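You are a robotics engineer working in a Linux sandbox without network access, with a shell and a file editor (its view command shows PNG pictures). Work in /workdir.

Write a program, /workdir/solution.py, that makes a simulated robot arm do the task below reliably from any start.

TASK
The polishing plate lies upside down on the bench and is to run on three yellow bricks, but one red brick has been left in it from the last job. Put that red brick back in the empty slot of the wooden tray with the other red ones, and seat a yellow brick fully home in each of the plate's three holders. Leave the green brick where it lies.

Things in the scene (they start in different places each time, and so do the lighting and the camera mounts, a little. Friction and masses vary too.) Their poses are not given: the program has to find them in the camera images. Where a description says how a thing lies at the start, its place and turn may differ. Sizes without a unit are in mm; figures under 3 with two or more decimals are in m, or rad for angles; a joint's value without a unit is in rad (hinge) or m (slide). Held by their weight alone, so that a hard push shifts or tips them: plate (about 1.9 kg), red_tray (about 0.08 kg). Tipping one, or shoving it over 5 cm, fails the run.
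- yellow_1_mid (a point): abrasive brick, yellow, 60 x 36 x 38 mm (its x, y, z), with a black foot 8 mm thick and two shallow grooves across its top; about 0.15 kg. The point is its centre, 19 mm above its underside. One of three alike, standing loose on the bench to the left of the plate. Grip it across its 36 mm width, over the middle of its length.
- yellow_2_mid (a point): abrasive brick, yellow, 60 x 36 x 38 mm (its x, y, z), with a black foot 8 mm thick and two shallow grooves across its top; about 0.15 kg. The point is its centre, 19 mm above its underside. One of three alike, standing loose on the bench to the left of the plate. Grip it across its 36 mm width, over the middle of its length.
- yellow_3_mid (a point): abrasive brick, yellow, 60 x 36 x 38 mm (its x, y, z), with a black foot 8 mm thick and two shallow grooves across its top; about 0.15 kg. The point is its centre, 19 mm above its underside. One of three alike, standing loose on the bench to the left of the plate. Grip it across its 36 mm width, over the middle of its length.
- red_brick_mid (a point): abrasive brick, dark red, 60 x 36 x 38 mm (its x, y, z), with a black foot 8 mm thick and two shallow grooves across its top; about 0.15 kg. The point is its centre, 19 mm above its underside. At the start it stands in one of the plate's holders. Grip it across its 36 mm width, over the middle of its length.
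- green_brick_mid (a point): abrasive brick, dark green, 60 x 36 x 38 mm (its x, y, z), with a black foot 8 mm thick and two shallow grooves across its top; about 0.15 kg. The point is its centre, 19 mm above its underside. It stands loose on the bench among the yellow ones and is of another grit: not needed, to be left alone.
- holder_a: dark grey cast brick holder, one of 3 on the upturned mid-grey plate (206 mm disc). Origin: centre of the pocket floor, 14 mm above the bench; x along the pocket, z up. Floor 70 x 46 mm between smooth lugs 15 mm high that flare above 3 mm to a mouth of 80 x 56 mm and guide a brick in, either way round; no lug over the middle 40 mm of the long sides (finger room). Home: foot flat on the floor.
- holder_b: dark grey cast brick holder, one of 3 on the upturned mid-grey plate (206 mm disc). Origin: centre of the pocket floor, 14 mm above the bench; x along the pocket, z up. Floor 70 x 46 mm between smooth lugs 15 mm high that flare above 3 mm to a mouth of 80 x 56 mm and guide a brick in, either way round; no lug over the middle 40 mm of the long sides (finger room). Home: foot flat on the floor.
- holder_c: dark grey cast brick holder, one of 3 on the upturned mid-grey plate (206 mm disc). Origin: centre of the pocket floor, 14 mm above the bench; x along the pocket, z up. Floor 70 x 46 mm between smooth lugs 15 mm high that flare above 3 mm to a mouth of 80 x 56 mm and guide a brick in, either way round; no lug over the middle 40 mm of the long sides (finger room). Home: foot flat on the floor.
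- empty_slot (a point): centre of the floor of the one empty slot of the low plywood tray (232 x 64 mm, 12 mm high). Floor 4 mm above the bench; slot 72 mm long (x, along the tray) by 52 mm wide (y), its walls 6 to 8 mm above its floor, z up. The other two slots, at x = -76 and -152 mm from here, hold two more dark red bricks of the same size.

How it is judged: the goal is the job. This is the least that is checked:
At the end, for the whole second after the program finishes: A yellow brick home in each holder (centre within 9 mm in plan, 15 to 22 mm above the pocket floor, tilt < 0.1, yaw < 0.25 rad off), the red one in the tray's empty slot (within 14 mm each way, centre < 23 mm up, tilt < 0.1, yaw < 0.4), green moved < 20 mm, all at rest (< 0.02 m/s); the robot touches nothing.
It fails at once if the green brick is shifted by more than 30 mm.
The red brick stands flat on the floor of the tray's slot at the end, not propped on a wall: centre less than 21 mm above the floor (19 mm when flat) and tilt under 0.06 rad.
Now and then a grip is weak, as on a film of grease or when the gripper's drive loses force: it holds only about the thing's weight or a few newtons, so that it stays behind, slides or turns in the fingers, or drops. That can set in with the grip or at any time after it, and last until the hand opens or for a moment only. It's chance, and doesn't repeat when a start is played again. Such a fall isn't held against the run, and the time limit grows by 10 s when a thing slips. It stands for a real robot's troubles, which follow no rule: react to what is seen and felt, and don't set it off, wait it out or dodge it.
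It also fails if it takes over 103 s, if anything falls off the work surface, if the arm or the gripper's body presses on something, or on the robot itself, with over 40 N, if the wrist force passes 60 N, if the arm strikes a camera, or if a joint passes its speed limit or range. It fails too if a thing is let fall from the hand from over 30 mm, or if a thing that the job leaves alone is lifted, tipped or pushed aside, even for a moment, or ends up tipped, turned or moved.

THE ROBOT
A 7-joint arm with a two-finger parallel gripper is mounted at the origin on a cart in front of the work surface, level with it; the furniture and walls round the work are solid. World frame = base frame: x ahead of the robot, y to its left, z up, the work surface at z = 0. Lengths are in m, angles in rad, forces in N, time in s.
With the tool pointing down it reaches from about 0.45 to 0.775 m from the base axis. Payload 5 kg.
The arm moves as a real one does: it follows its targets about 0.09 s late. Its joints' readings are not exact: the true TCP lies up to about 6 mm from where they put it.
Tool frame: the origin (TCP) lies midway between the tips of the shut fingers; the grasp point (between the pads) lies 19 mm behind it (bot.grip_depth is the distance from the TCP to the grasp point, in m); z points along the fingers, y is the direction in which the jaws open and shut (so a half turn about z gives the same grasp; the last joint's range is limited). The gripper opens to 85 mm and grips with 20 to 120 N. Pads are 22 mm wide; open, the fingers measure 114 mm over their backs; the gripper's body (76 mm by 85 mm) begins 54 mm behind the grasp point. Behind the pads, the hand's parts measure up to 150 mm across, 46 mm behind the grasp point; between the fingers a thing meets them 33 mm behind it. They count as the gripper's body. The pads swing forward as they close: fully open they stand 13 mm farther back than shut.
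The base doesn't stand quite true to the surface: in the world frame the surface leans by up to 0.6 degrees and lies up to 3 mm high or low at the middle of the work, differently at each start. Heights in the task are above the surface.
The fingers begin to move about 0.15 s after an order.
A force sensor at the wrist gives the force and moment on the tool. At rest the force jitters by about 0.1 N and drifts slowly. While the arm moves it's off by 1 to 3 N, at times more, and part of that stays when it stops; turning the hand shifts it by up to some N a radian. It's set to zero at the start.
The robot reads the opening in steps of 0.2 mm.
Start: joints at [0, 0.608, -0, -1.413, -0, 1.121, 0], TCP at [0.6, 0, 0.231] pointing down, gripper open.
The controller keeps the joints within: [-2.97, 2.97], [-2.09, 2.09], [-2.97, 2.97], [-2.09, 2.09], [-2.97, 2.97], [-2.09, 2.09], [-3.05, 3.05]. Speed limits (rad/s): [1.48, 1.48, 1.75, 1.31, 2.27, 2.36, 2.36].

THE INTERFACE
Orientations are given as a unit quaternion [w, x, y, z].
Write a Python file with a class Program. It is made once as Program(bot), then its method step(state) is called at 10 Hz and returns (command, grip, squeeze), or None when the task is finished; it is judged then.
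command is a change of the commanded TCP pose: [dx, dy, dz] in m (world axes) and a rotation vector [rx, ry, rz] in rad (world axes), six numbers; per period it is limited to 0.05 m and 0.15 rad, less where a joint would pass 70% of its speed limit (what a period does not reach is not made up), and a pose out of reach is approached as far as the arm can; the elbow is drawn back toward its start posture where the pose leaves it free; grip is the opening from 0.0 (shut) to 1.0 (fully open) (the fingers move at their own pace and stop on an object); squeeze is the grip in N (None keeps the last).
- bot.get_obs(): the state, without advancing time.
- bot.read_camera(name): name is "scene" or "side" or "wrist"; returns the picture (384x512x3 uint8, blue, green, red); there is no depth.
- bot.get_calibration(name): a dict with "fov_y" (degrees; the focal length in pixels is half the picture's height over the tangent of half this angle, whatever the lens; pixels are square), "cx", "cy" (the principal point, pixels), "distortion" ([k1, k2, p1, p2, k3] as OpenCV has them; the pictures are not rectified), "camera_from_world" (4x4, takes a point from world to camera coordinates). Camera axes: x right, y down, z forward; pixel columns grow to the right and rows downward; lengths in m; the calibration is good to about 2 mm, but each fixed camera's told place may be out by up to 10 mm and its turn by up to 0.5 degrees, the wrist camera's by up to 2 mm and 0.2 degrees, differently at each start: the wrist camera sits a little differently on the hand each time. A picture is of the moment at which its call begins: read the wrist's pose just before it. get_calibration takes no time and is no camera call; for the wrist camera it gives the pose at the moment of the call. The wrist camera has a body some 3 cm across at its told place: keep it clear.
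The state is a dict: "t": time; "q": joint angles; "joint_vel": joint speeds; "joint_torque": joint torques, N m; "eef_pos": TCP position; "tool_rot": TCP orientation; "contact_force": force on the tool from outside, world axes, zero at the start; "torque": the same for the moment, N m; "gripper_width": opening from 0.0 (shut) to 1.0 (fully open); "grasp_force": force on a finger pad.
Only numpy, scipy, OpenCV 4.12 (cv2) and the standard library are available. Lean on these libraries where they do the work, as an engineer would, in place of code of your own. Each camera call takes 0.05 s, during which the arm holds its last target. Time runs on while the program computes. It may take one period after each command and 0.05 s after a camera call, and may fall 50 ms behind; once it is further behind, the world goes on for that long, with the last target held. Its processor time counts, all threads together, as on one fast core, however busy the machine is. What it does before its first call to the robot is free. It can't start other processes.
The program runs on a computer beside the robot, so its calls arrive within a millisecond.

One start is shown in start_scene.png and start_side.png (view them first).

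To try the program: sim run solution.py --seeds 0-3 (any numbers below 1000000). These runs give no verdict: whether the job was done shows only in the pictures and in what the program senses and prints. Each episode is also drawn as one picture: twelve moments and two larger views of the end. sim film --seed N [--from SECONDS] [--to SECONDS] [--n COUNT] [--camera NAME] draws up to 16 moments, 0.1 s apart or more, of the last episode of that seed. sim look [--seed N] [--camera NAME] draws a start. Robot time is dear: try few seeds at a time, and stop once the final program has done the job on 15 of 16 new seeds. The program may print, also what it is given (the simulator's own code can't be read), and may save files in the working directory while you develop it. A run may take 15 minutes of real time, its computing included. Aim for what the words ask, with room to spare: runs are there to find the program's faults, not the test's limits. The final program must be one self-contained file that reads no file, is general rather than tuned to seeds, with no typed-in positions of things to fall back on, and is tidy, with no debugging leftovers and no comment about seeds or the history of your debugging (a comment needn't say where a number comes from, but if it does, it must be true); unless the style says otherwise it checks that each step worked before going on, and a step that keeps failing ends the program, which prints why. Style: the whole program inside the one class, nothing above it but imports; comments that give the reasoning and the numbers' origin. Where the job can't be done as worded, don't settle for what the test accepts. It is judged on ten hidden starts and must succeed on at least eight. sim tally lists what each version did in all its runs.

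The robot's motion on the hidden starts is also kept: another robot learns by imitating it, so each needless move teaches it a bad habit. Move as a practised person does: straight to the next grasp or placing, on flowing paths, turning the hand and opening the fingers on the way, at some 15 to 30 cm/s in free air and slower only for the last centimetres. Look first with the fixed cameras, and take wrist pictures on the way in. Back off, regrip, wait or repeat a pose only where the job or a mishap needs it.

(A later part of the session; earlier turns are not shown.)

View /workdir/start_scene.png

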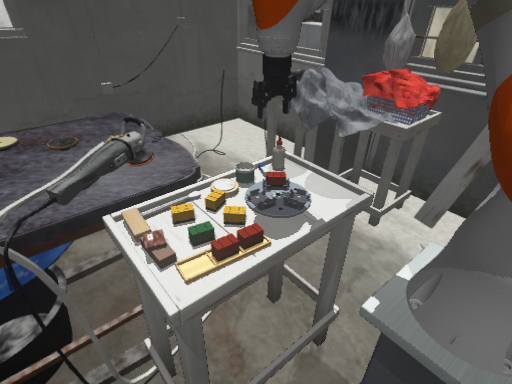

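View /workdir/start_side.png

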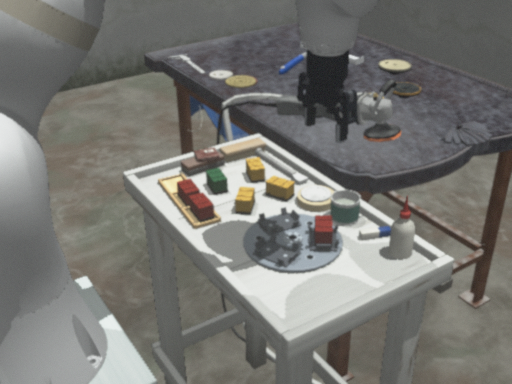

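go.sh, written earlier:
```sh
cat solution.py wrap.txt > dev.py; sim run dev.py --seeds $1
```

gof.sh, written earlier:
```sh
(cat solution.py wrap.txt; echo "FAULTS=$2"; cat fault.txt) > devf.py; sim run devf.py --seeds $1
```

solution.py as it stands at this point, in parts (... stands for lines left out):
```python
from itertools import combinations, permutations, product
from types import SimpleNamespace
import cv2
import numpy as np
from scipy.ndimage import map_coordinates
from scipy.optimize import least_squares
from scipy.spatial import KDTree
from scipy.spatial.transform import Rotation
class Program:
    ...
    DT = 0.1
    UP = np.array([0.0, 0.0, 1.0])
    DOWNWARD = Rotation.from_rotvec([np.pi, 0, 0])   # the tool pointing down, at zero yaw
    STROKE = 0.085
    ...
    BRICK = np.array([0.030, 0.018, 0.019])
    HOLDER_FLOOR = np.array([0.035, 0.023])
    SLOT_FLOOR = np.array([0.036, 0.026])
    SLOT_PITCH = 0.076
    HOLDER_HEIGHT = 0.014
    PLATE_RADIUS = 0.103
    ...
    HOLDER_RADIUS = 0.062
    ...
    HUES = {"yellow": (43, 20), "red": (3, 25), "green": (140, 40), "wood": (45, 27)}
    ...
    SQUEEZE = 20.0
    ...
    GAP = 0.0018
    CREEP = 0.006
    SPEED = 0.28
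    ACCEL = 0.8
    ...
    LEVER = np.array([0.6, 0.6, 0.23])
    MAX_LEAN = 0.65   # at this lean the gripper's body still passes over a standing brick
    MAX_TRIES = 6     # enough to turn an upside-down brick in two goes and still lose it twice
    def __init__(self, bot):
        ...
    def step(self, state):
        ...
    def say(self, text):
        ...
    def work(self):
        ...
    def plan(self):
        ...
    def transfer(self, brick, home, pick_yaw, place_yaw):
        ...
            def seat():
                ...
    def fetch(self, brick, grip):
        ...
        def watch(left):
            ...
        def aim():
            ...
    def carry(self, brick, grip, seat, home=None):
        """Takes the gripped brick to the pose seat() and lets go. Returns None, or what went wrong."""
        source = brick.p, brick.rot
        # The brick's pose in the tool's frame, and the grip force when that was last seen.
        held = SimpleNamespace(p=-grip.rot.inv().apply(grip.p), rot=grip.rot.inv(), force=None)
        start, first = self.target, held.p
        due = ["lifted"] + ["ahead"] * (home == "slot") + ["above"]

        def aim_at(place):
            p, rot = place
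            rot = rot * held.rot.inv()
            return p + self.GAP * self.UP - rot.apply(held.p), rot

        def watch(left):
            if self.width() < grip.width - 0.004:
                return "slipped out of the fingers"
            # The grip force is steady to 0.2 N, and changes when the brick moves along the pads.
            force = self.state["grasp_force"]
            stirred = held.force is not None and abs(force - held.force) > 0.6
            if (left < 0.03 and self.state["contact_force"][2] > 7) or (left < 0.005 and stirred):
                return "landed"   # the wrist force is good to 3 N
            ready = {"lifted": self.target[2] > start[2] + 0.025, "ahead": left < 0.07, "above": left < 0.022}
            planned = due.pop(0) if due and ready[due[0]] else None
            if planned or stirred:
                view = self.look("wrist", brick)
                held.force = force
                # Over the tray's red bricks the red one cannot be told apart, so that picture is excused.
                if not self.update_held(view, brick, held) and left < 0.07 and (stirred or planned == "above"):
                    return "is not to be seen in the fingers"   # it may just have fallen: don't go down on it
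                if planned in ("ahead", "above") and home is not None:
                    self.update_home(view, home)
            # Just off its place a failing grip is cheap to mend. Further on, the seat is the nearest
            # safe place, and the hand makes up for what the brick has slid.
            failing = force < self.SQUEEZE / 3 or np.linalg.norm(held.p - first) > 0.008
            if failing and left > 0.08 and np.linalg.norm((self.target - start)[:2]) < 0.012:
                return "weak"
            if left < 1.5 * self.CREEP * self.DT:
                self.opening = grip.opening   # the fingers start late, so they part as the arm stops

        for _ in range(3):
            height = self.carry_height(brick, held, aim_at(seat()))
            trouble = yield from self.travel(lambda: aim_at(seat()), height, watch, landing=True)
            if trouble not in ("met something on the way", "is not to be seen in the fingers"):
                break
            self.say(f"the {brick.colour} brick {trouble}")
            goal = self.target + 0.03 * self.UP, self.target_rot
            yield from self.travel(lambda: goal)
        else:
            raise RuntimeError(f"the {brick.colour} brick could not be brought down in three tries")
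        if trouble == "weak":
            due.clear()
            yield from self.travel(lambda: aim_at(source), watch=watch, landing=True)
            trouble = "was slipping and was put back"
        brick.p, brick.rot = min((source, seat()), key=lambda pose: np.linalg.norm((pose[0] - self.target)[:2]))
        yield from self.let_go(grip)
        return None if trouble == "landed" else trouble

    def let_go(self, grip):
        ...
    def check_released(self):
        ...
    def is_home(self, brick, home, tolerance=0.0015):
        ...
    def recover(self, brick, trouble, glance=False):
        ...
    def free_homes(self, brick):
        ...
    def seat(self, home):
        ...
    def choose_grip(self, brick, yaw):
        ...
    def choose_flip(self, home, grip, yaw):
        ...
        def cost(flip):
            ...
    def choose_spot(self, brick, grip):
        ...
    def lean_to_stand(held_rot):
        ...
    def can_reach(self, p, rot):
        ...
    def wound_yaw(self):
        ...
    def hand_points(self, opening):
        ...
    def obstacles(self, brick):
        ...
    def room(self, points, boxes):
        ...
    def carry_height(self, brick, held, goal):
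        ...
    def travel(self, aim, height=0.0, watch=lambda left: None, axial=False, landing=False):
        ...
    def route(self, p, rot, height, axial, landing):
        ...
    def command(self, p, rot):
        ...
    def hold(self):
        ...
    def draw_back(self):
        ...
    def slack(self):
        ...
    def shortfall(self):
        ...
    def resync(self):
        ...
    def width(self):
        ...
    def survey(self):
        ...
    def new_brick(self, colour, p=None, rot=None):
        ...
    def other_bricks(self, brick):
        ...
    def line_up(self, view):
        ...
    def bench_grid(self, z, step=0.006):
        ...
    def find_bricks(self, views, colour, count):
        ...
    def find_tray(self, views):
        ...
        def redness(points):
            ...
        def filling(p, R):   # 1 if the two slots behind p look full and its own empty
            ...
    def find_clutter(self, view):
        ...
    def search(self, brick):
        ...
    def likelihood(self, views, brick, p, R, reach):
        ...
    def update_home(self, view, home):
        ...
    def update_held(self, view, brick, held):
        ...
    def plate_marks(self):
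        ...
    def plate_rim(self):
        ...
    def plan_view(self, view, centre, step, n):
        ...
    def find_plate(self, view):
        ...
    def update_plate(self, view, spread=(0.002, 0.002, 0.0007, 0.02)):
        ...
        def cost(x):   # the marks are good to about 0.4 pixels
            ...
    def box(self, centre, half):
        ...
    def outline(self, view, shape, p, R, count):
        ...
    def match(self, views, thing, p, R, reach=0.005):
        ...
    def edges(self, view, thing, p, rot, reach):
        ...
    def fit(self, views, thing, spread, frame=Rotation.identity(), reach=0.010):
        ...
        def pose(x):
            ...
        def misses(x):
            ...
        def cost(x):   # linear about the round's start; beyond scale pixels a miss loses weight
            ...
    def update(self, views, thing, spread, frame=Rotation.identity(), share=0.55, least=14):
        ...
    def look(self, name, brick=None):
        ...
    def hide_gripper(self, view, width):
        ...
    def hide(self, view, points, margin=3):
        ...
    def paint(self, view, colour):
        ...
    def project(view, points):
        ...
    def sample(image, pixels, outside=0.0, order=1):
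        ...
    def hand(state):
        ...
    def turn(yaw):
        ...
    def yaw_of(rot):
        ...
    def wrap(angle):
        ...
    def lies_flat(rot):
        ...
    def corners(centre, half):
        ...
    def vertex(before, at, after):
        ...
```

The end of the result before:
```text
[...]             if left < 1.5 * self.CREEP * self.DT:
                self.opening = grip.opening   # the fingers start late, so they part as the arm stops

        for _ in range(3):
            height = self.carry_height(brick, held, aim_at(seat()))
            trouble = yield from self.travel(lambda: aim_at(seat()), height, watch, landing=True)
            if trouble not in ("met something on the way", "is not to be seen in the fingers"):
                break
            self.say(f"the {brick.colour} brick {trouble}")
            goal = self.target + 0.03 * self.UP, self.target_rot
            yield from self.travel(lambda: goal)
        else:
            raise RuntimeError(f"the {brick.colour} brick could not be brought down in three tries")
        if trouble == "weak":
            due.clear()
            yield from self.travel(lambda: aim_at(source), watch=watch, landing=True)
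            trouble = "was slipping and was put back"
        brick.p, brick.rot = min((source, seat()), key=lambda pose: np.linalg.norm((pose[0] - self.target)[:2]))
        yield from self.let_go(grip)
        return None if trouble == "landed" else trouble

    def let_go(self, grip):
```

```bash
cd /workdir; python3 - <<'E'
s=open('solution.py').read()
def rep(a,b):
    global s
    assert s.count(a)==1,a
    s=s.replace(a,b)
a=s.index("                held.force = force\n"); b=s.index("            # Just off its place")
s=s[:a]+'''                held.force, seen = force, self.update_held(view, brick, held)
                if planned in ("ahead", "above") and home is not None:
                    self.update_home(view, home)
                # It may just have fallen, so stop before going down on it. If the fingers then still
                # feel it, they are believed. Further back, a like colour below can spoil the picture.
                if not seen and not held.doubted and (planned == "above" or (stirred and left < 0.07)):
                    held.doubted = True
                    return "is not to be seen in the fingers"
'''+s[b:]
rep("rot=grip.rot.inv(), force=None)","rot=grip.rot.inv(), force=None, doubted=False)")
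rep("            due.clear()\n","            due.clear()\n            held.doubted = True\n")
open('solution.py','w').write(s)
E
awk 'length>120{print FILENAME": "FNR}' solution.py; sh gof.sh 22-25 "{'drop':('red','yellow')}" | grep -v "slid\|green\|update failed"
```

```text
seed 22: stopped at 25.37 s: the force at the wrist passed 60 N (25.37 s, 1.27 s of it while the program computed)
  peaks (forces smoothed over 0.04 s; joint_speed as a share of its limit): {'wrist_N': 69.71, 'joint_speed': 0.63}
  printed:
    /workdir/data/run_cb63.pkl
      2.1 s:   FAULT 0.24987981728920228
      4.6 s: the red brick slipped out of the fingers
      5.7 s:   search True p [0.459 0.346 0.027] up [0. 0. 1.]
      5.7 s:   grip [0.011, 0, 0.008] open 0.056 direct True cost 0.60 axis [ 0.  0. -1.] brick [0.459 0.346 0.027] up [0. 0. 1.]
     11.8 s:   home? slot True off [-0.8 -0.5  0.2] yaw -0.00 tilt 0.01
     13.6 s:   FAULT 0.3191012698462172
     16.1 s: the yellow brick slipped out of the fingers
     17.3 s:   search True p [ 0.543 -0.084  0.039] up [ 0.07 -0.3   0.95]
     17.3 s:   home? 2 False off [5.6 5.7 4.5] yaw -0.21 tilt 0.31
     22.2 s:   home? 2 True off [-0.5  0.  -0.5] yaw -0.00 tilt 0.01
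     24.1 s:   FAULT 0.09580889455905305
seed 23: stopped at 12.85 s: the force at the wrist passed 60 N (12.85 s, 0.85 s of it while the program computed)
  peaks (forces smoothed over 0.04 s; joint_speed as a share of its limit): {'wrist_N': 60.27, 'joint_speed': 0.49}
  printed:
    /workdir/data/run_23ac.pkl
      2.3 s:   FAULT 0.1269701589122388
      4.3 s: the red brick slipped out of the fingers
      5.1 s:   search True p [0.472 0.139 0.026] up [ 0.46 -0.89  0.  ]
      5.1 s:   grip [0, 0, 0.008] open 0.080 direct False cost 2.81 axis [-0.28  0.54 -0.8 ] brick [0.472 0.139 0.026] up [ 0.46 -0.89  0.  ]
seed 24: ran (57.7 s, 2.75 s of it while the program computed)
  peaks (forces smoothed over 0.04 s; joint_speed as a share of its limit): {'wrist_N': 13.07, 'joint_speed': 0.58}
  printed:
    /workdir/data/run_8fac.pkl
      3.0 s:   FAULT 0.2307459963272395
      5.2 s: the red brick slipped out of the fingers
      6.1 s:   search True p [0.437 0.349 0.032] up [0. 0. 1.]
     11.5 s:   home? slot True off [-0.6 -0.2  0. ] yaw -0.00 tilt 0.02
     12.9 s:   FAULT 0.10268942200902342
     14.7 s: the yellow brick slipped out of the fingers
     15.5 s:   search True p [0.499 0.121 0.021] up [0. 0. 1.]
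     15.5 s:   grip [0, 0, 0.008] open 0.080 direct False cost 1.16 axis [ 0.  0. -1.] brick [0.499 0.121 0.021] up [0. 0. 1.]
     20.8 s: the yellow brick was set down to be gripped afresh
     21.9 s:   search True p [0.55  0.258 0.022] up [0. 0. 1.]
     27.6 s:   home? 1 True off [ 0.5 -0.   0.4] yaw -0.00 tilt 0.01
     30.4 s:   FAULT 0.19112514931416064
     32.4 s: the yellow brick slipped out of the fingers
     33.0 s:   home? 0 False off [3.5 1.  0.5] yaw 0.05 tilt 0.00
     36.1 s:   home? 0 True off [0.1 0.4 0.7] yaw -0.00 tilt 0.01
     37.8 s:   FAULT 0.12590741418277396
     39.7 s: the yellow brick slipped out of the fingers
     40.7 s:   search True p [ 0.494 -0.072  0.037] up [-0.64 -0.77  0.08]
     40.7 s:   home? 2 False off [-4.  -2.1  2.4] yaw -0.21 tilt 1.49
     40.7 s:   grip [0.011, 0, -0.002] open 0.080 direct False cost 4.53 axis [ 0.11  0.32 -0.94] brick [ 0.494 -0.072  0.037] up [-0.64 -0.77  0.08]
     47.9 s: the yellow brick was set down to be gripped afresh
     50.1 s:   search True p [0.559 0.149 0.022] up [0. 0. 1.]
     56.0 s:   home? 2 True off [-0.6 -0.2 -1.7] yaw -0.00 tilt 0.01
     56.4 s: done: all four bricks were seen home
seed 25: ran (10.96 s, 2.41 s of it while the program computed)
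  peaks (forces smoothed over 0.04 s; joint_speed as a share of its limit): {'wrist_N': 5.33, 'joint_speed': 0.57}
  printed:
    /workdir/data/run_50e0.pkl
      2.1 s:   FAULT 0.15038494965491372
      4.0 s: the red brick slipped out of the fingers
      4.8 s:   search False p [0.47  0.183 0.036] up [ 0.87  0.49 -0.05]
      6.8 s:   search False p [0.45  0.213 0.045] up [0. 0. 1.]
      8.8 s:   search False p [0.476 0.189 0.03 ] up [0. 0. 1.]
      8.8 s: stopped, because the red brick cannot be found
seed 22 drawn, picture: /workdir/pics/film_44_22.png
seed 23 drawn, picture: /workdir/pics/film_44_23.png
seed 24 drawn, picture: /workdir/pics/film_44_24.png
seed 25 drawn, picture: /workdir/pics/film_44_25.png
4 run
```

```bash
cd /workdir && cat -n solution.py | sed -n 1,420p
```

```bash
cd /workdir && cat -n solution.py | sed -n 421,760p
```

```bash
cd /workdir && cat -n solution.py | sed -n 761,1100p; cat go.sh wrap.txt tr.py
```

```text
     1	from itertools import combinations, permutations, product
     2	from types import SimpleNamespace
     3	
     4	import cv2
     5	import numpy as np
     6	from scipy.ndimage import map_coordinates
     7	from scipy.optimize import least_squares
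     8	from scipy.spatial import KDTree
     9	from scipy.spatial.transform import Rotation
    10	
    11	
    12	class Program:
    13	    """Moves the red brick from the polishing plate to its tray and seats the three yellow ones.
    14	
    15	    All three cameras look once before the arm moves. The plate is found by its holes and bolts,
    16	    the bricks and the tray by fitting boxes to their coloured outlines. Every later move is one
    17	    rounded arch, trimmed by wrist pictures taken on the way. Those pictures share the arm's own
    18	    position error, so it drops out. The job is a generator that yields one command a period.
    19	
    20	    A pose is a position p and a Rotation rot. A brick's frame is at its centre, the tray's on the
    21	    floor of the empty slot, the plate's on the bench under the hub. Units are m, rad, N and s.
    22	    """
    23	
    24	    DT = 0.1
    25	    UP = np.array([0.0, 0.0, 1.0])
    26	    DOWNWARD = Rotation.from_rotvec([np.pi, 0, 0])   # the tool pointing down, at zero yaw
    27	    STROKE = 0.085
    28	
    29	    # From the task's description; boxes and floors are given by their half sizes.
    30	    BRICK = np.array([0.030, 0.018, 0.019])
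    31	    HOLDER_FLOOR = np.array([0.035, 0.023])
    32	    SLOT_FLOOR = np.array([0.036, 0.026])
    33	    SLOT_PITCH = 0.076
    34	    HOLDER_HEIGHT = 0.014
    35	    PLATE_RADIUS = 0.103
    36	
    37	    # Measured in wrist pictures: the holders lie tangent to this circle, 120 degrees apart.
    38	    HOLDER_RADIUS = 0.062
    39	    # Hue in degrees, and how far off it a pixel stops counting; it fades over the last 10 degrees.
    40	    # Hue and saturation hardly change in shadow, but glare from the tray turns dark red to 18.
    41	    HUES = {"yellow": (43, 20), "red": (3, 25), "green": (140, 40), "wood": (45, 27)}
    42	
    43	    # The least squeeze holds a 1.5 N brick many times over. The pads swing forward as they close,
    44	    # and a harder one would press the brick down harder.
    45	    SQUEEZE = 20.0
    46	    # Contact is very stiff (about 65 N/mm measured), too stiff to feel for the floor gently at
    47	    # 10 Hz. Heights are seen to about 1 mm, so a brick is let go just above it, and comes in so
    48	    # slowly that an early touch stays under the wrist's 60 N for the period it takes to notice.
    49	    GAP = 0.0018
    50	    CREEP = 0.006
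    51	    SPEED = 0.28
    52	    ACCEL = 0.8
    53	    # Metres of path that a radian about world x, y, z counts for. Yaw stays at 1.2 rad/s, under
    54	    # the 1.5 allowed; leaning is slower, because it swings the whole arm about the TCP.
    55	    LEVER = np.array([0.6, 0.6, 0.23])
    56	    MAX_LEAN = 0.65   # at this lean the gripper's body still passes over a standing brick
    57	    MAX_TRIES = 6     # enough to turn an upside-down brick in two goes and still lose it twice
    58	
    59	    def __init__(self, bot):
    60	        self.bot = bot
    61	        self.job = self.work()
    62	        self.state = None
    63	        self.period = self.DT
    64	        self.last = np.zeros(6)
    65	        self.opening = self.STROKE
    66	        self.released = None   # a brick that was let go and is yet to be checked
    67	        self.stray = None      # a brick that had a mishap, and is dealt with first
    68	        self.white, self.trims = {}, {}
    69	        # The outlines as the cameras see them, sized from wrist pictures at known heights: a
    70	        # brick's coloured body is a little slimmer than its black foot.
    71	        self.brick_shape = self.box([0, 0, 0.004], [0.029, 0.01675, 0.015])
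    72	        self.tray_shape = self.box([-self.SLOT_PITCH, 0, 0.001], [0.1156, 0.0316, 0.005])
    73	
    74	    def step(self, state):
    75	        if self.state is None:
    76	            self.target, self.target_rot = self.hand(state)
    77	        else:
    78	            self.period = state["t"] - self.state["t"]
    79	        self.state = state
    80	        try:
    81	            return next(self.job, None)
    82	        except RuntimeError as reason:
    83	            self.say(f"stopped, because {reason}")
    84	            return None
    85	
    86	    def say(self, text):
    87	        print(f"{self.state['t']:5.1f} s: {text}")
    88	
    89	    # ------------------------------------------------------------------ the job
    90	
    91	    def work(self):
    92	        """A brick is checked on the way to the next one; the last, as the hand lifts clear."""
    93	        self.survey()
    94	        while True:
    95	            if any(brick.home is None for brick in self.movable):
    96	                yield from self.transfer(*self.plan())
    97	                continue
    98	            if self.released is None:
    99	                self.say("done: all four bricks were seen home")
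   100	                return
   101	            goal = self.target + 0.07 * self.UP, self.target_rot
   102	            if (yield from self.travel(lambda: goal, watch=lambda left: self.check_released())):
   103	                yield from self.recover(self.stray, "was not seen home")
   104	
   105	    def plan(self):
   106	        """The next brick, its home and the hand's yaw at both, for the least travel and turning
   107	        over all that is left to do. A half turn gives the same grip, so each stop has two yaws."""
   108	        waiting = [brick for brick in self.movable if brick.home is None]
   109	        holders = self.free_homes(self.yellows[0])
   110	        seats = {home: self.seat(home) for home in holders + ["slot"]}
   111	        # The red brick has to leave its holder before the holders can be filled.
   112	        first = next((b for b in (self.stray, self.red) if any(b is w for w in waiting)), None)
   113	        best = (np.inf,)
   114	        for order, homes in product(permutations(waiting), permutations(holders)):
   115	            if first is not None and order[0] is not first:
   116	                continue
   117	            homes = iter(homes)
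   118	            jobs = [(brick, "slot" if brick is self.red else next(homes)) for brick in order]
   119	            stops = [stop for brick, home in jobs for stop in ((brick.p, brick.rot), seats[home])]
   120	            places = np.array([self.target] + [p for p, _ in stops])
   121	            bearing = np.arctan2(places[1:, 1], places[1:, 0])
   122	            twist = (np.array([self.yaw_of(rot) for _, rot in stops]) - bearing) % np.pi
   123	            twist = twist - np.pi * np.array(list(product((0, 1), repeat=len(stops))))
   124	            turns = np.abs(np.diff(twist + bearing, axis=1, prepend=self.wound_yaw()))
   125	            ways = np.linalg.norm(np.diff(places[:, :2], axis=0), axis=1)
   126	            barred = (np.abs(twist) > 2.2) | (turns > 2.6)   # inside what can_reach() allows
   127	            cost = np.sum(np.maximum(ways, turns * self.LEVER[2]) + 0.05 * turns + 10 * barred, 1)
   128	            for k, (_, home) in enumerate(jobs):
   129	                if home == "slot":   # the brick hides the slot unless the camera is at the tray's empty end
   130	                    cost += np.cos((twist + bearing)[:, 2 * k + 1] - self.yaw_of(self.tray.rot)) < 0
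   131	            if cost.min() < best[0]:
   132	                best = (cost.min(), *jobs[0], *(twist + bearing)[cost.argmin(), :2])
   133	        return best[1:]
   134	
   135	    def transfer(self, brick, home, pick_yaw, place_yaw):
   136	        """One try at bringing a brick home, or at standing it up if it lies on the wrong face."""
   137	        grip = self.choose_grip(brick, pick_yaw)
   138	        trouble = yield from self.fetch(brick, grip)
   139	        if trouble == "misplaced":
   140	            yield from self.recover(self.stray, "was not seen home")
   141	        elif trouble:
   142	            yield from self.recover(brick, trouble, glance=trouble == "is not held firmly")
   143	        elif not grip.direct:
   144	            trouble = yield from self.carry(brick, grip, self.choose_spot(brick, grip))
   145	            yield from self.recover(brick, trouble or "was set down to be gripped afresh")
   146	        else:
   147	            flip = self.choose_flip(home, grip, place_yaw)
   148	
   149	            def seat():
   150	                p, rot = self.seat(home)
   151	                return p, rot * flip
   152	
   153	            trouble = yield from self.carry(brick, grip, seat, home)
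   154	            if trouble:
   155	                yield from self.recover(brick, trouble, glance=True)
   156	            else:
   157	                brick.home, self.released = home, brick
   158	
   159	    def fetch(self, brick, grip):
   160	        """Goes to the brick and closes on it. Returns None, or what went wrong."""
   161	        # Path left at the two pictures; at the second the tips can still stop above the brick.
   162	        marks, seen = [0.10, 0.06], []
   163	
   164	        def watch(left):
   165	            if self.check_released():
   166	                return "misplaced"
   167	            if marks and left < marks[0] and self.released is None:
   168	                marks.pop(0)
   169	                view = self.look("wrist", brick)
   170	                if brick is self.red:
   171	                    self.update_plate(view)
   172	                sway = 0 if self.lies_flat(brick.rot) else 0.05
   173	                seen.append(self.update([view], brick, [0.005, 0.005, 0.002, sway, sway, 0.15]))
   174	                if not marks and not any(seen):
   175	                    return "is not where it was expected"
   176	            if left == 0:
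   177	                self.opening = 0.0   # the fingers start late, so they meet the brick as the arm stops
   178	
   179	        def aim():
   180	            return brick.p + brick.rot.apply(grip.p), brick.rot * grip.rot
   181	
   182	        self.opening = grip.opening
   183	        # Pass well above everything, which also gives the camera its view; a regrip needs less.
   184	        nearby = np.linalg.norm((brick.p - self.target)[:2]) < 0.03
   185	        height = brick.p[2] + 0.045 if nearby and grip.direct else max(self.plate.p[2] + 0.095, brick.p[2] + 0.06)
   186	        trouble = yield from self.travel(aim, height, watch, axial=True)
   187	        if trouble:
   188	            return trouble
   189	        for _ in range(6):   # the fingers take 0.3 s to close on a brick
   190	            yield self.hold()
   191	            # The pads read about 0.5 mm under size. The tolerance tells the width from the height.
   192	            fits = abs(self.width() + 0.0005 - grip.width) < 0.0014
   193	            if fits and self.state["grasp_force"] > self.SQUEEZE / 2:
   194	                return None
   195	        yield from self.let_go(grip)
   196	        return "is not held firmly" if fits else "does not fit the fingers as expected"
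   197	
   198	    def carry(self, brick, grip, seat, home=None):
   199	        """Takes the gripped brick to the pose seat() and lets go. Returns None, or what went wrong."""
   200	        source = brick.p, brick.rot
   201	        # The brick's pose in the tool's frame, and the grip force when that was last seen.
   202	        held = SimpleNamespace(p=-grip.rot.inv().apply(grip.p), rot=grip.rot.inv(), force=None, doubted=False)
   203	        start, first = self.target, held.p
   204	        due = ["lifted"] + ["ahead"] * (home == "slot") + ["above"]
   205	
   206	        def aim_at(place):
   207	            p, rot = place
   208	            rot = rot * held.rot.inv()
   209	            return p + self.GAP * self.UP - rot.apply(held.p), rot
   210	
   211	        def watch(left):
   212	            if self.width() < grip.width - 0.004:
   213	                return "slipped out of the fingers"
   214	            # The grip force is steady to 0.2 N, and changes when the brick moves along the pads.
   215	            force = self.state["grasp_force"]
   216	            stirred = held.force is not None and abs(force - held.force) > 0.6
   217	            if (left < 0.03 and self.state["contact_force"][2] > 7) or (left < 0.005 and stirred):
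   218	                return "landed"   # the wrist force is good to 3 N
   219	            ready = {"lifted": self.target[2] > start[2] + 0.025, "ahead": left < 0.07, "above": left < 0.022}
   220	            planned = due.pop(0) if due and ready[due[0]] else None
   221	            if planned or stirred:
   222	                view = self.look("wrist", brick)
   223	                held.force, seen = force, self.update_held(view, brick, held)
   224	                if planned in ("ahead", "above") and home is not None:
   225	                    self.update_home(view, home)
   226	                # It may just have fallen, so stop before going down on it. If the fingers then still
   227	                # feel it, they are believed. Further back, a like colour below can spoil the picture.
   228	                if not seen and not held.doubted and (planned == "above" or (stirred and left < 0.07)):
   229	                    held.doubted = True
   230	                    return "is not to be seen in the fingers"
   231	            # Just off its place a failing grip is cheap to mend. Further on, the seat is the nearest
   232	            # safe place, and the hand makes up for what the brick has slid.
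   233	            failing = force < self.SQUEEZE / 3 or np.linalg.norm(held.p - first) > 0.008
   234	            if failing and left > 0.08 and np.linalg.norm((self.target - start)[:2]) < 0.012:
   235	                return "weak"
   236	            if left < 1.5 * self.CREEP * self.DT:
   237	                self.opening = grip.opening   # the fingers start late, so they part as the arm stops
   238	
   239	        for _ in range(3):
   240	            height = self.carry_height(brick, held, aim_at(seat()))
   241	            trouble = yield from self.travel(lambda: aim_at(seat()), height, watch, landing=True)
   242	            if trouble not in ("met something on the way", "is not to be seen in the fingers"):
   243	                break
   244	            self.say(f"the {brick.colour} brick {trouble}")
   245	            goal = self.target + 0.03 * self.UP, self.target_rot
   246	            yield from self.travel(lambda: goal)
   247	        else:
   248	            raise RuntimeError(f"the {brick.colour} brick could not be brought down in three tries")
   249	        if trouble == "weak":
   250	            due.clear()
   251	            held.doubted = True
   252	            yield from self.travel(lambda: aim_at(source), watch=watch, landing=True)
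   253	            trouble = "was slipping and was put back"
   254	        brick.p, brick.rot = min((source, seat()), key=lambda pose: np.linalg.norm((pose[0] - self.target)[:2]))
   255	        yield from self.let_go(grip)
   256	        return None if trouble == "landed" else trouble
   257	
   258	    def let_go(self, grip):
   259	        """Opens the fingers, and waits only until they are clear of the brick."""
   260	        self.opening = grip.opening
   261	        for _ in range(10):
   262	            if self.width() > grip.width + 0.004:
   263	                return
   264	            yield self.draw_back() if self.state["contact_force"][2] > 7 else self.hold()
   265	        if self.width() < grip.width + 0.001:
   266	            raise RuntimeError("the fingers do not open")
   267	
   268	    def check_released(self):
   269	        """On the way up, checks that the brick just let go is home. Returns True if it is not."""
   270	        brick = self.released
   271	        if brick is None or self.target[2] < brick.p[2] + 0.03:
   272	            return False
   273	        self.released = None
   274	        view = self.look("wrist", brick)
   275	        self.update_home(view, brick.home)
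   276	        if self.update([view], brick, [0.004, 0.004, 0.004, 0.04, 0.04, 0.1]) and self.is_home(brick, brick.home):
   277	            return False
   278	        brick.home, self.stray = None, brick
   279	        return True
   280	
   281	    def is_home(self, brick, home, tolerance=0.0015):
   282	        """A foot that lies within the floor has nothing to be propped on. In plan that is seen to
   283	        about 1.5 mm, far better than height or tilt, which only need to rule out a gross error."""
   284	        p, rot = self.seat(home)
   285	        foot = rot.inv().apply(brick.p + brick.rot.apply(self.corners(0, self.BRICK)[::2]) - p)
   286	        floor = self.SLOT_FLOOR if home == "slot" else self.HOLDER_FLOOR
   287	        return (np.all(np.abs(foot[:, :2]) < floor + tolerance) and abs(brick.p[2] - p[2]) < 0.006
   288	                and brick.rot.apply(self.UP)[2] > np.cos(0.13))
   289	
   290	    def recover(self, brick, trouble, glance=False):
   291	        """After a mishap: backs off, finds the brick again and notes whether it is home."""
   292	        self.say(f"the {brick.colour} brick {trouble}")
   293	        self.stray = brick
   294	        brick.tries += 1
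   295	        self.opening = max(self.width(), 0.056)
   296	        found = False
   297	        if glance and np.linalg.norm((brick.p - self.target)[:2]) < 0.03:
   298	            # It can only have fallen a short way, and most likely stands right under the hand.
   299	            goal = np.r_[self.target[:2], max(self.target[2], brick.p[2] + 0.045)], self.target_rot
   300	            yield from self.travel(lambda: goal)
   301	            yield self.hold()
   302	            found = self.update([self.look("wrist", brick)], brick, [0.005, 0.005, 0.001, 0, 0, 0.2], share=0.85)
   303	        centre = self.target
   304	        for _ in range(3):
   305	            if found:
   306	                break
   307	            # Upright and high enough for a wide view, with the camera rather than the fingers over
   308	            # the place, and within the arm's reach.
   309	            rot = self.turn(self.yaw_of(self.target_rot)) * self.DOWNWARD
   310	            xy = (centre - rot.apply([0.03, 0, 0]))[:2]
   311	            goal = np.r_[xy * np.clip(np.linalg.norm(xy), 0.46, 0.72) / np.linalg.norm(xy), 0.15], rot
   312	            yield from self.travel(lambda: goal, self.target[2] + 0.05, axial=True)
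   313	            self.opening = self.STROKE
   314	            yield self.hold()
   315	            found = self.search(brick)
   316	            centre = brick.p
   317	        if not found:
   318	            raise RuntimeError(f"the {brick.colour} brick cannot be found")
   319	        # A brick that fell may be propped on a wall, so it gets no benefit of the doubt.
   320	        brick.home = next((home for home in self.free_homes(brick) if self.is_home(brick, home, -0.001)), None)
   321	        if brick.home is None and brick.tries >= self.MAX_TRIES:
   322	            raise RuntimeError(f"{brick.tries} tries did not bring the {brick.colour} brick home")
   323	
   324	    def free_homes(self, brick):
   325	        if brick is self.red:
   326	            return ["slot"]
   327	        return [k for k in range(3) if all(other.home != k for other in self.yellows)]
   328	
   329	    def seat(self, home):
   330	        """The pose of a brick that is home in the slot or in holder 0, 1 or 2."""
   331	        if home == "slot":
   332	            return self.tray.p + self.BRICK[2] * self.UP, self.tray.rot
   333	        rot = self.plate.rot * self.turn(home * 2 * np.pi / 3)
   334	        centre = self.plate.p + rot.apply([self.HOLDER_RADIUS, 0, self.HOLDER_HEIGHT + self.BRICK[2]])
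   335	        return centre, rot * self.turn(np.pi / 2)
   336	
   337	    # ------------------------------------------------------------------ grips and room
   338	
   339	    def choose_grip(self, brick, yaw):
   340	        """The best tool pose in the brick's frame. For a standing brick that is straight down,
   341	        across the width, over the middle, with the tips 11 mm above the underside. The other
   342	        choices serve a brick that fell: it may be hemmed in, or need turning onto its foot."""
   343	        boxes, grips = self.obstacles(brick), []
   344	        for axis, sign, lean in product((1, 0), (1, -1), np.array([0, 0.5, -0.5, 1, -1]) * self.MAX_LEAN):
   345	            jaw = brick.rot.apply(sign * np.eye(3)[axis])
   346	            if abs(jaw[2]) > 0.6:
   347	                continue
   348	            down = jaw * jaw[2] - self.UP
   349	            down /= np.linalg.norm(down)
   350	            rot = Rotation.from_matrix(np.c_[np.cross(jaw, down), jaw, down]) * Rotation.from_rotvec([0, lean, 0])
   351	            needed = abs(self.lean_to_stand(rot.inv() * brick.rot))
   352	            direct = axis == 1 and needed < 0.3   # leaning further, a pad would meet the lugs
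   353	            cost = (0.3 * abs(lean) + needed + 0.1 * abs(self.wrap(self.yaw_of(rot) - yaw))
   354	                    + (0 if direct else 1 + 2 * max(0, needed - self.MAX_LEAN)))
   355	            width = 2 * self.BRICK[axis]
   356	            for (depth, shallow), (slide, off_centre), (slack, tight) in product(
   357	                    ((0.008, 0), (-0.002, 0.5)), ((0, 0), (0.011, 0.6), (-0.011, 0.6)), ((0.020, 0), (0.010, 0.4))):
   358	                grips.append(SimpleNamespace(
   359	                    tip=[slide, 0, depth], tool=rot, width=width, opening=width + slack, direct=direct,
   360	                    cost=cost + shallow + off_centre + tight))
   361	        # The cheapest grip with 3 mm to spare; failing that, the one with the most room.
   362	        best, best_room = None, -0.002
   363	        for grip in sorted(grips, key=lambda grip: grip.cost):
   364	            p = brick.p + grip.tool.apply(grip.tip)
   365	            if self.can_reach(p, grip.tool):
   366	                room = self.room(p + grip.tool.apply(self.hand_points(grip.opening)), boxes).min()
   367	                if room > best_room:
   368	                    best, best_room = grip, room
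   369	                if room > 0.003:
   370	                    break
   371	        if best is None:
   372	            raise RuntimeError(f"there is no room to grip the {brick.colour} brick")
   373	        best.rot = brick.rot.inv() * best.tool
   374	        best.p = best.rot.apply(best.tip)
   375	        return best
   376	
   377	    def choose_flip(self, home, grip, yaw):
   378	        """Which way round the brick goes in: the way nearer the planned yaw that the arm can do."""
   379	        p, rot = self.seat(home)
   380	
   381	        def cost(flip):
   382	            tool = rot * flip * grip.rot
   383	            return 10 * (not self.can_reach(p, tool)) + abs(self.wrap(self.yaw_of(tool) - yaw))
   384	
   385	        return min((self.turn(0.0), self.turn(np.pi)), key=cost)
   386	
   387	    def choose_spot(self, brick, grip):
   388	        """A free place on the bench to set a brick down, turned as near upright as the hand can
   389	        lean. Let go on its edge it drops onto the nearer face, which after a quarter turn is its
   390	        foot. Only the part of the bench that the job's own things enclose is known to be clear."""
   391	        boxes = self.obstacles(brick)
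   392	        lean = np.clip(self.lean_to_stand(grip.rot.inv()), -self.MAX_LEAN, self.MAX_LEAN)
   393	        leaning = self.DOWNWARD * Rotation.from_rotvec([0, lean, 0])
   394	        corners = grip.rot.inv().apply(self.corners(0, self.BRICK))
   395	        tip = grip.rot.inv().apply(grip.p)
   396	        spots = self.bench_grid(-leaning.apply(corners)[:, 2].min(), 0.012)
   397	        spots = spots[[cv2.pointPolygonTest(self.work_area, spot[:2].tolist(), True) > 0.025 for spot in spots]]
   398	        # 55 mm round the centre leaves room for the open fingers whichever way the brick settles.
   399	        ring = 0.055 * self.turn(np.arange(12) * np.pi / 6).apply([1, 0, 0])
   400	        around = np.r_[ring, 0.7 * ring, 0.4 * ring] - 0.01 * self.UP
   401	        cramped = self.room(spots[:, None] + around, boxes) < 0.004
   402	        cost = np.linalg.norm(spots - brick.p, axis=1) + cramped @ np.repeat([0.03, 0.2, 0.2], 12)
   403	        points = np.r_[self.hand_points(grip.opening) + tip, corners, corners / 2]
   404	        options = []
   405	        for turn in np.arange(-5, 6) * np.pi / 6:
   406	            tool = self.turn(self.yaw_of(self.target_rot) + turn) * leaning
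   407	            # A brick left more than 0.5 from upright may fall on its side. Its top must then not
   408	            # face the base, for the arm cannot lean in from there.
   409	            top = (tool * grip.rot.inv()).apply(self.UP)
   410	            awkward = (top[2] < np.cos(0.5)) & (spots[:, :2] @ top[:2] < 0)
   411	            options += [(cost[k] + 0.1 * abs(turn) + awkward[k], spots[k], tool) for k in np.argsort(cost)[:60]]
   412	        for _, spot, tool in sorted(options, key=lambda option: option[0]):
   413	            if self.can_reach(spot + tool.apply(tip), tool):
   414	                placed = spot + 0.004 * self.UP + tool.apply(points)
   415	                if self.room(placed, boxes).min() > 0.003:
   416	                    return lambda: (spot, tool * grip.rot.inv())
   417	        raise RuntimeError(f"there is no room to set the {brick.colour} brick down")
   418	
   419	    @staticmethod
   420	    def lean_to_stand(held_rot):
```

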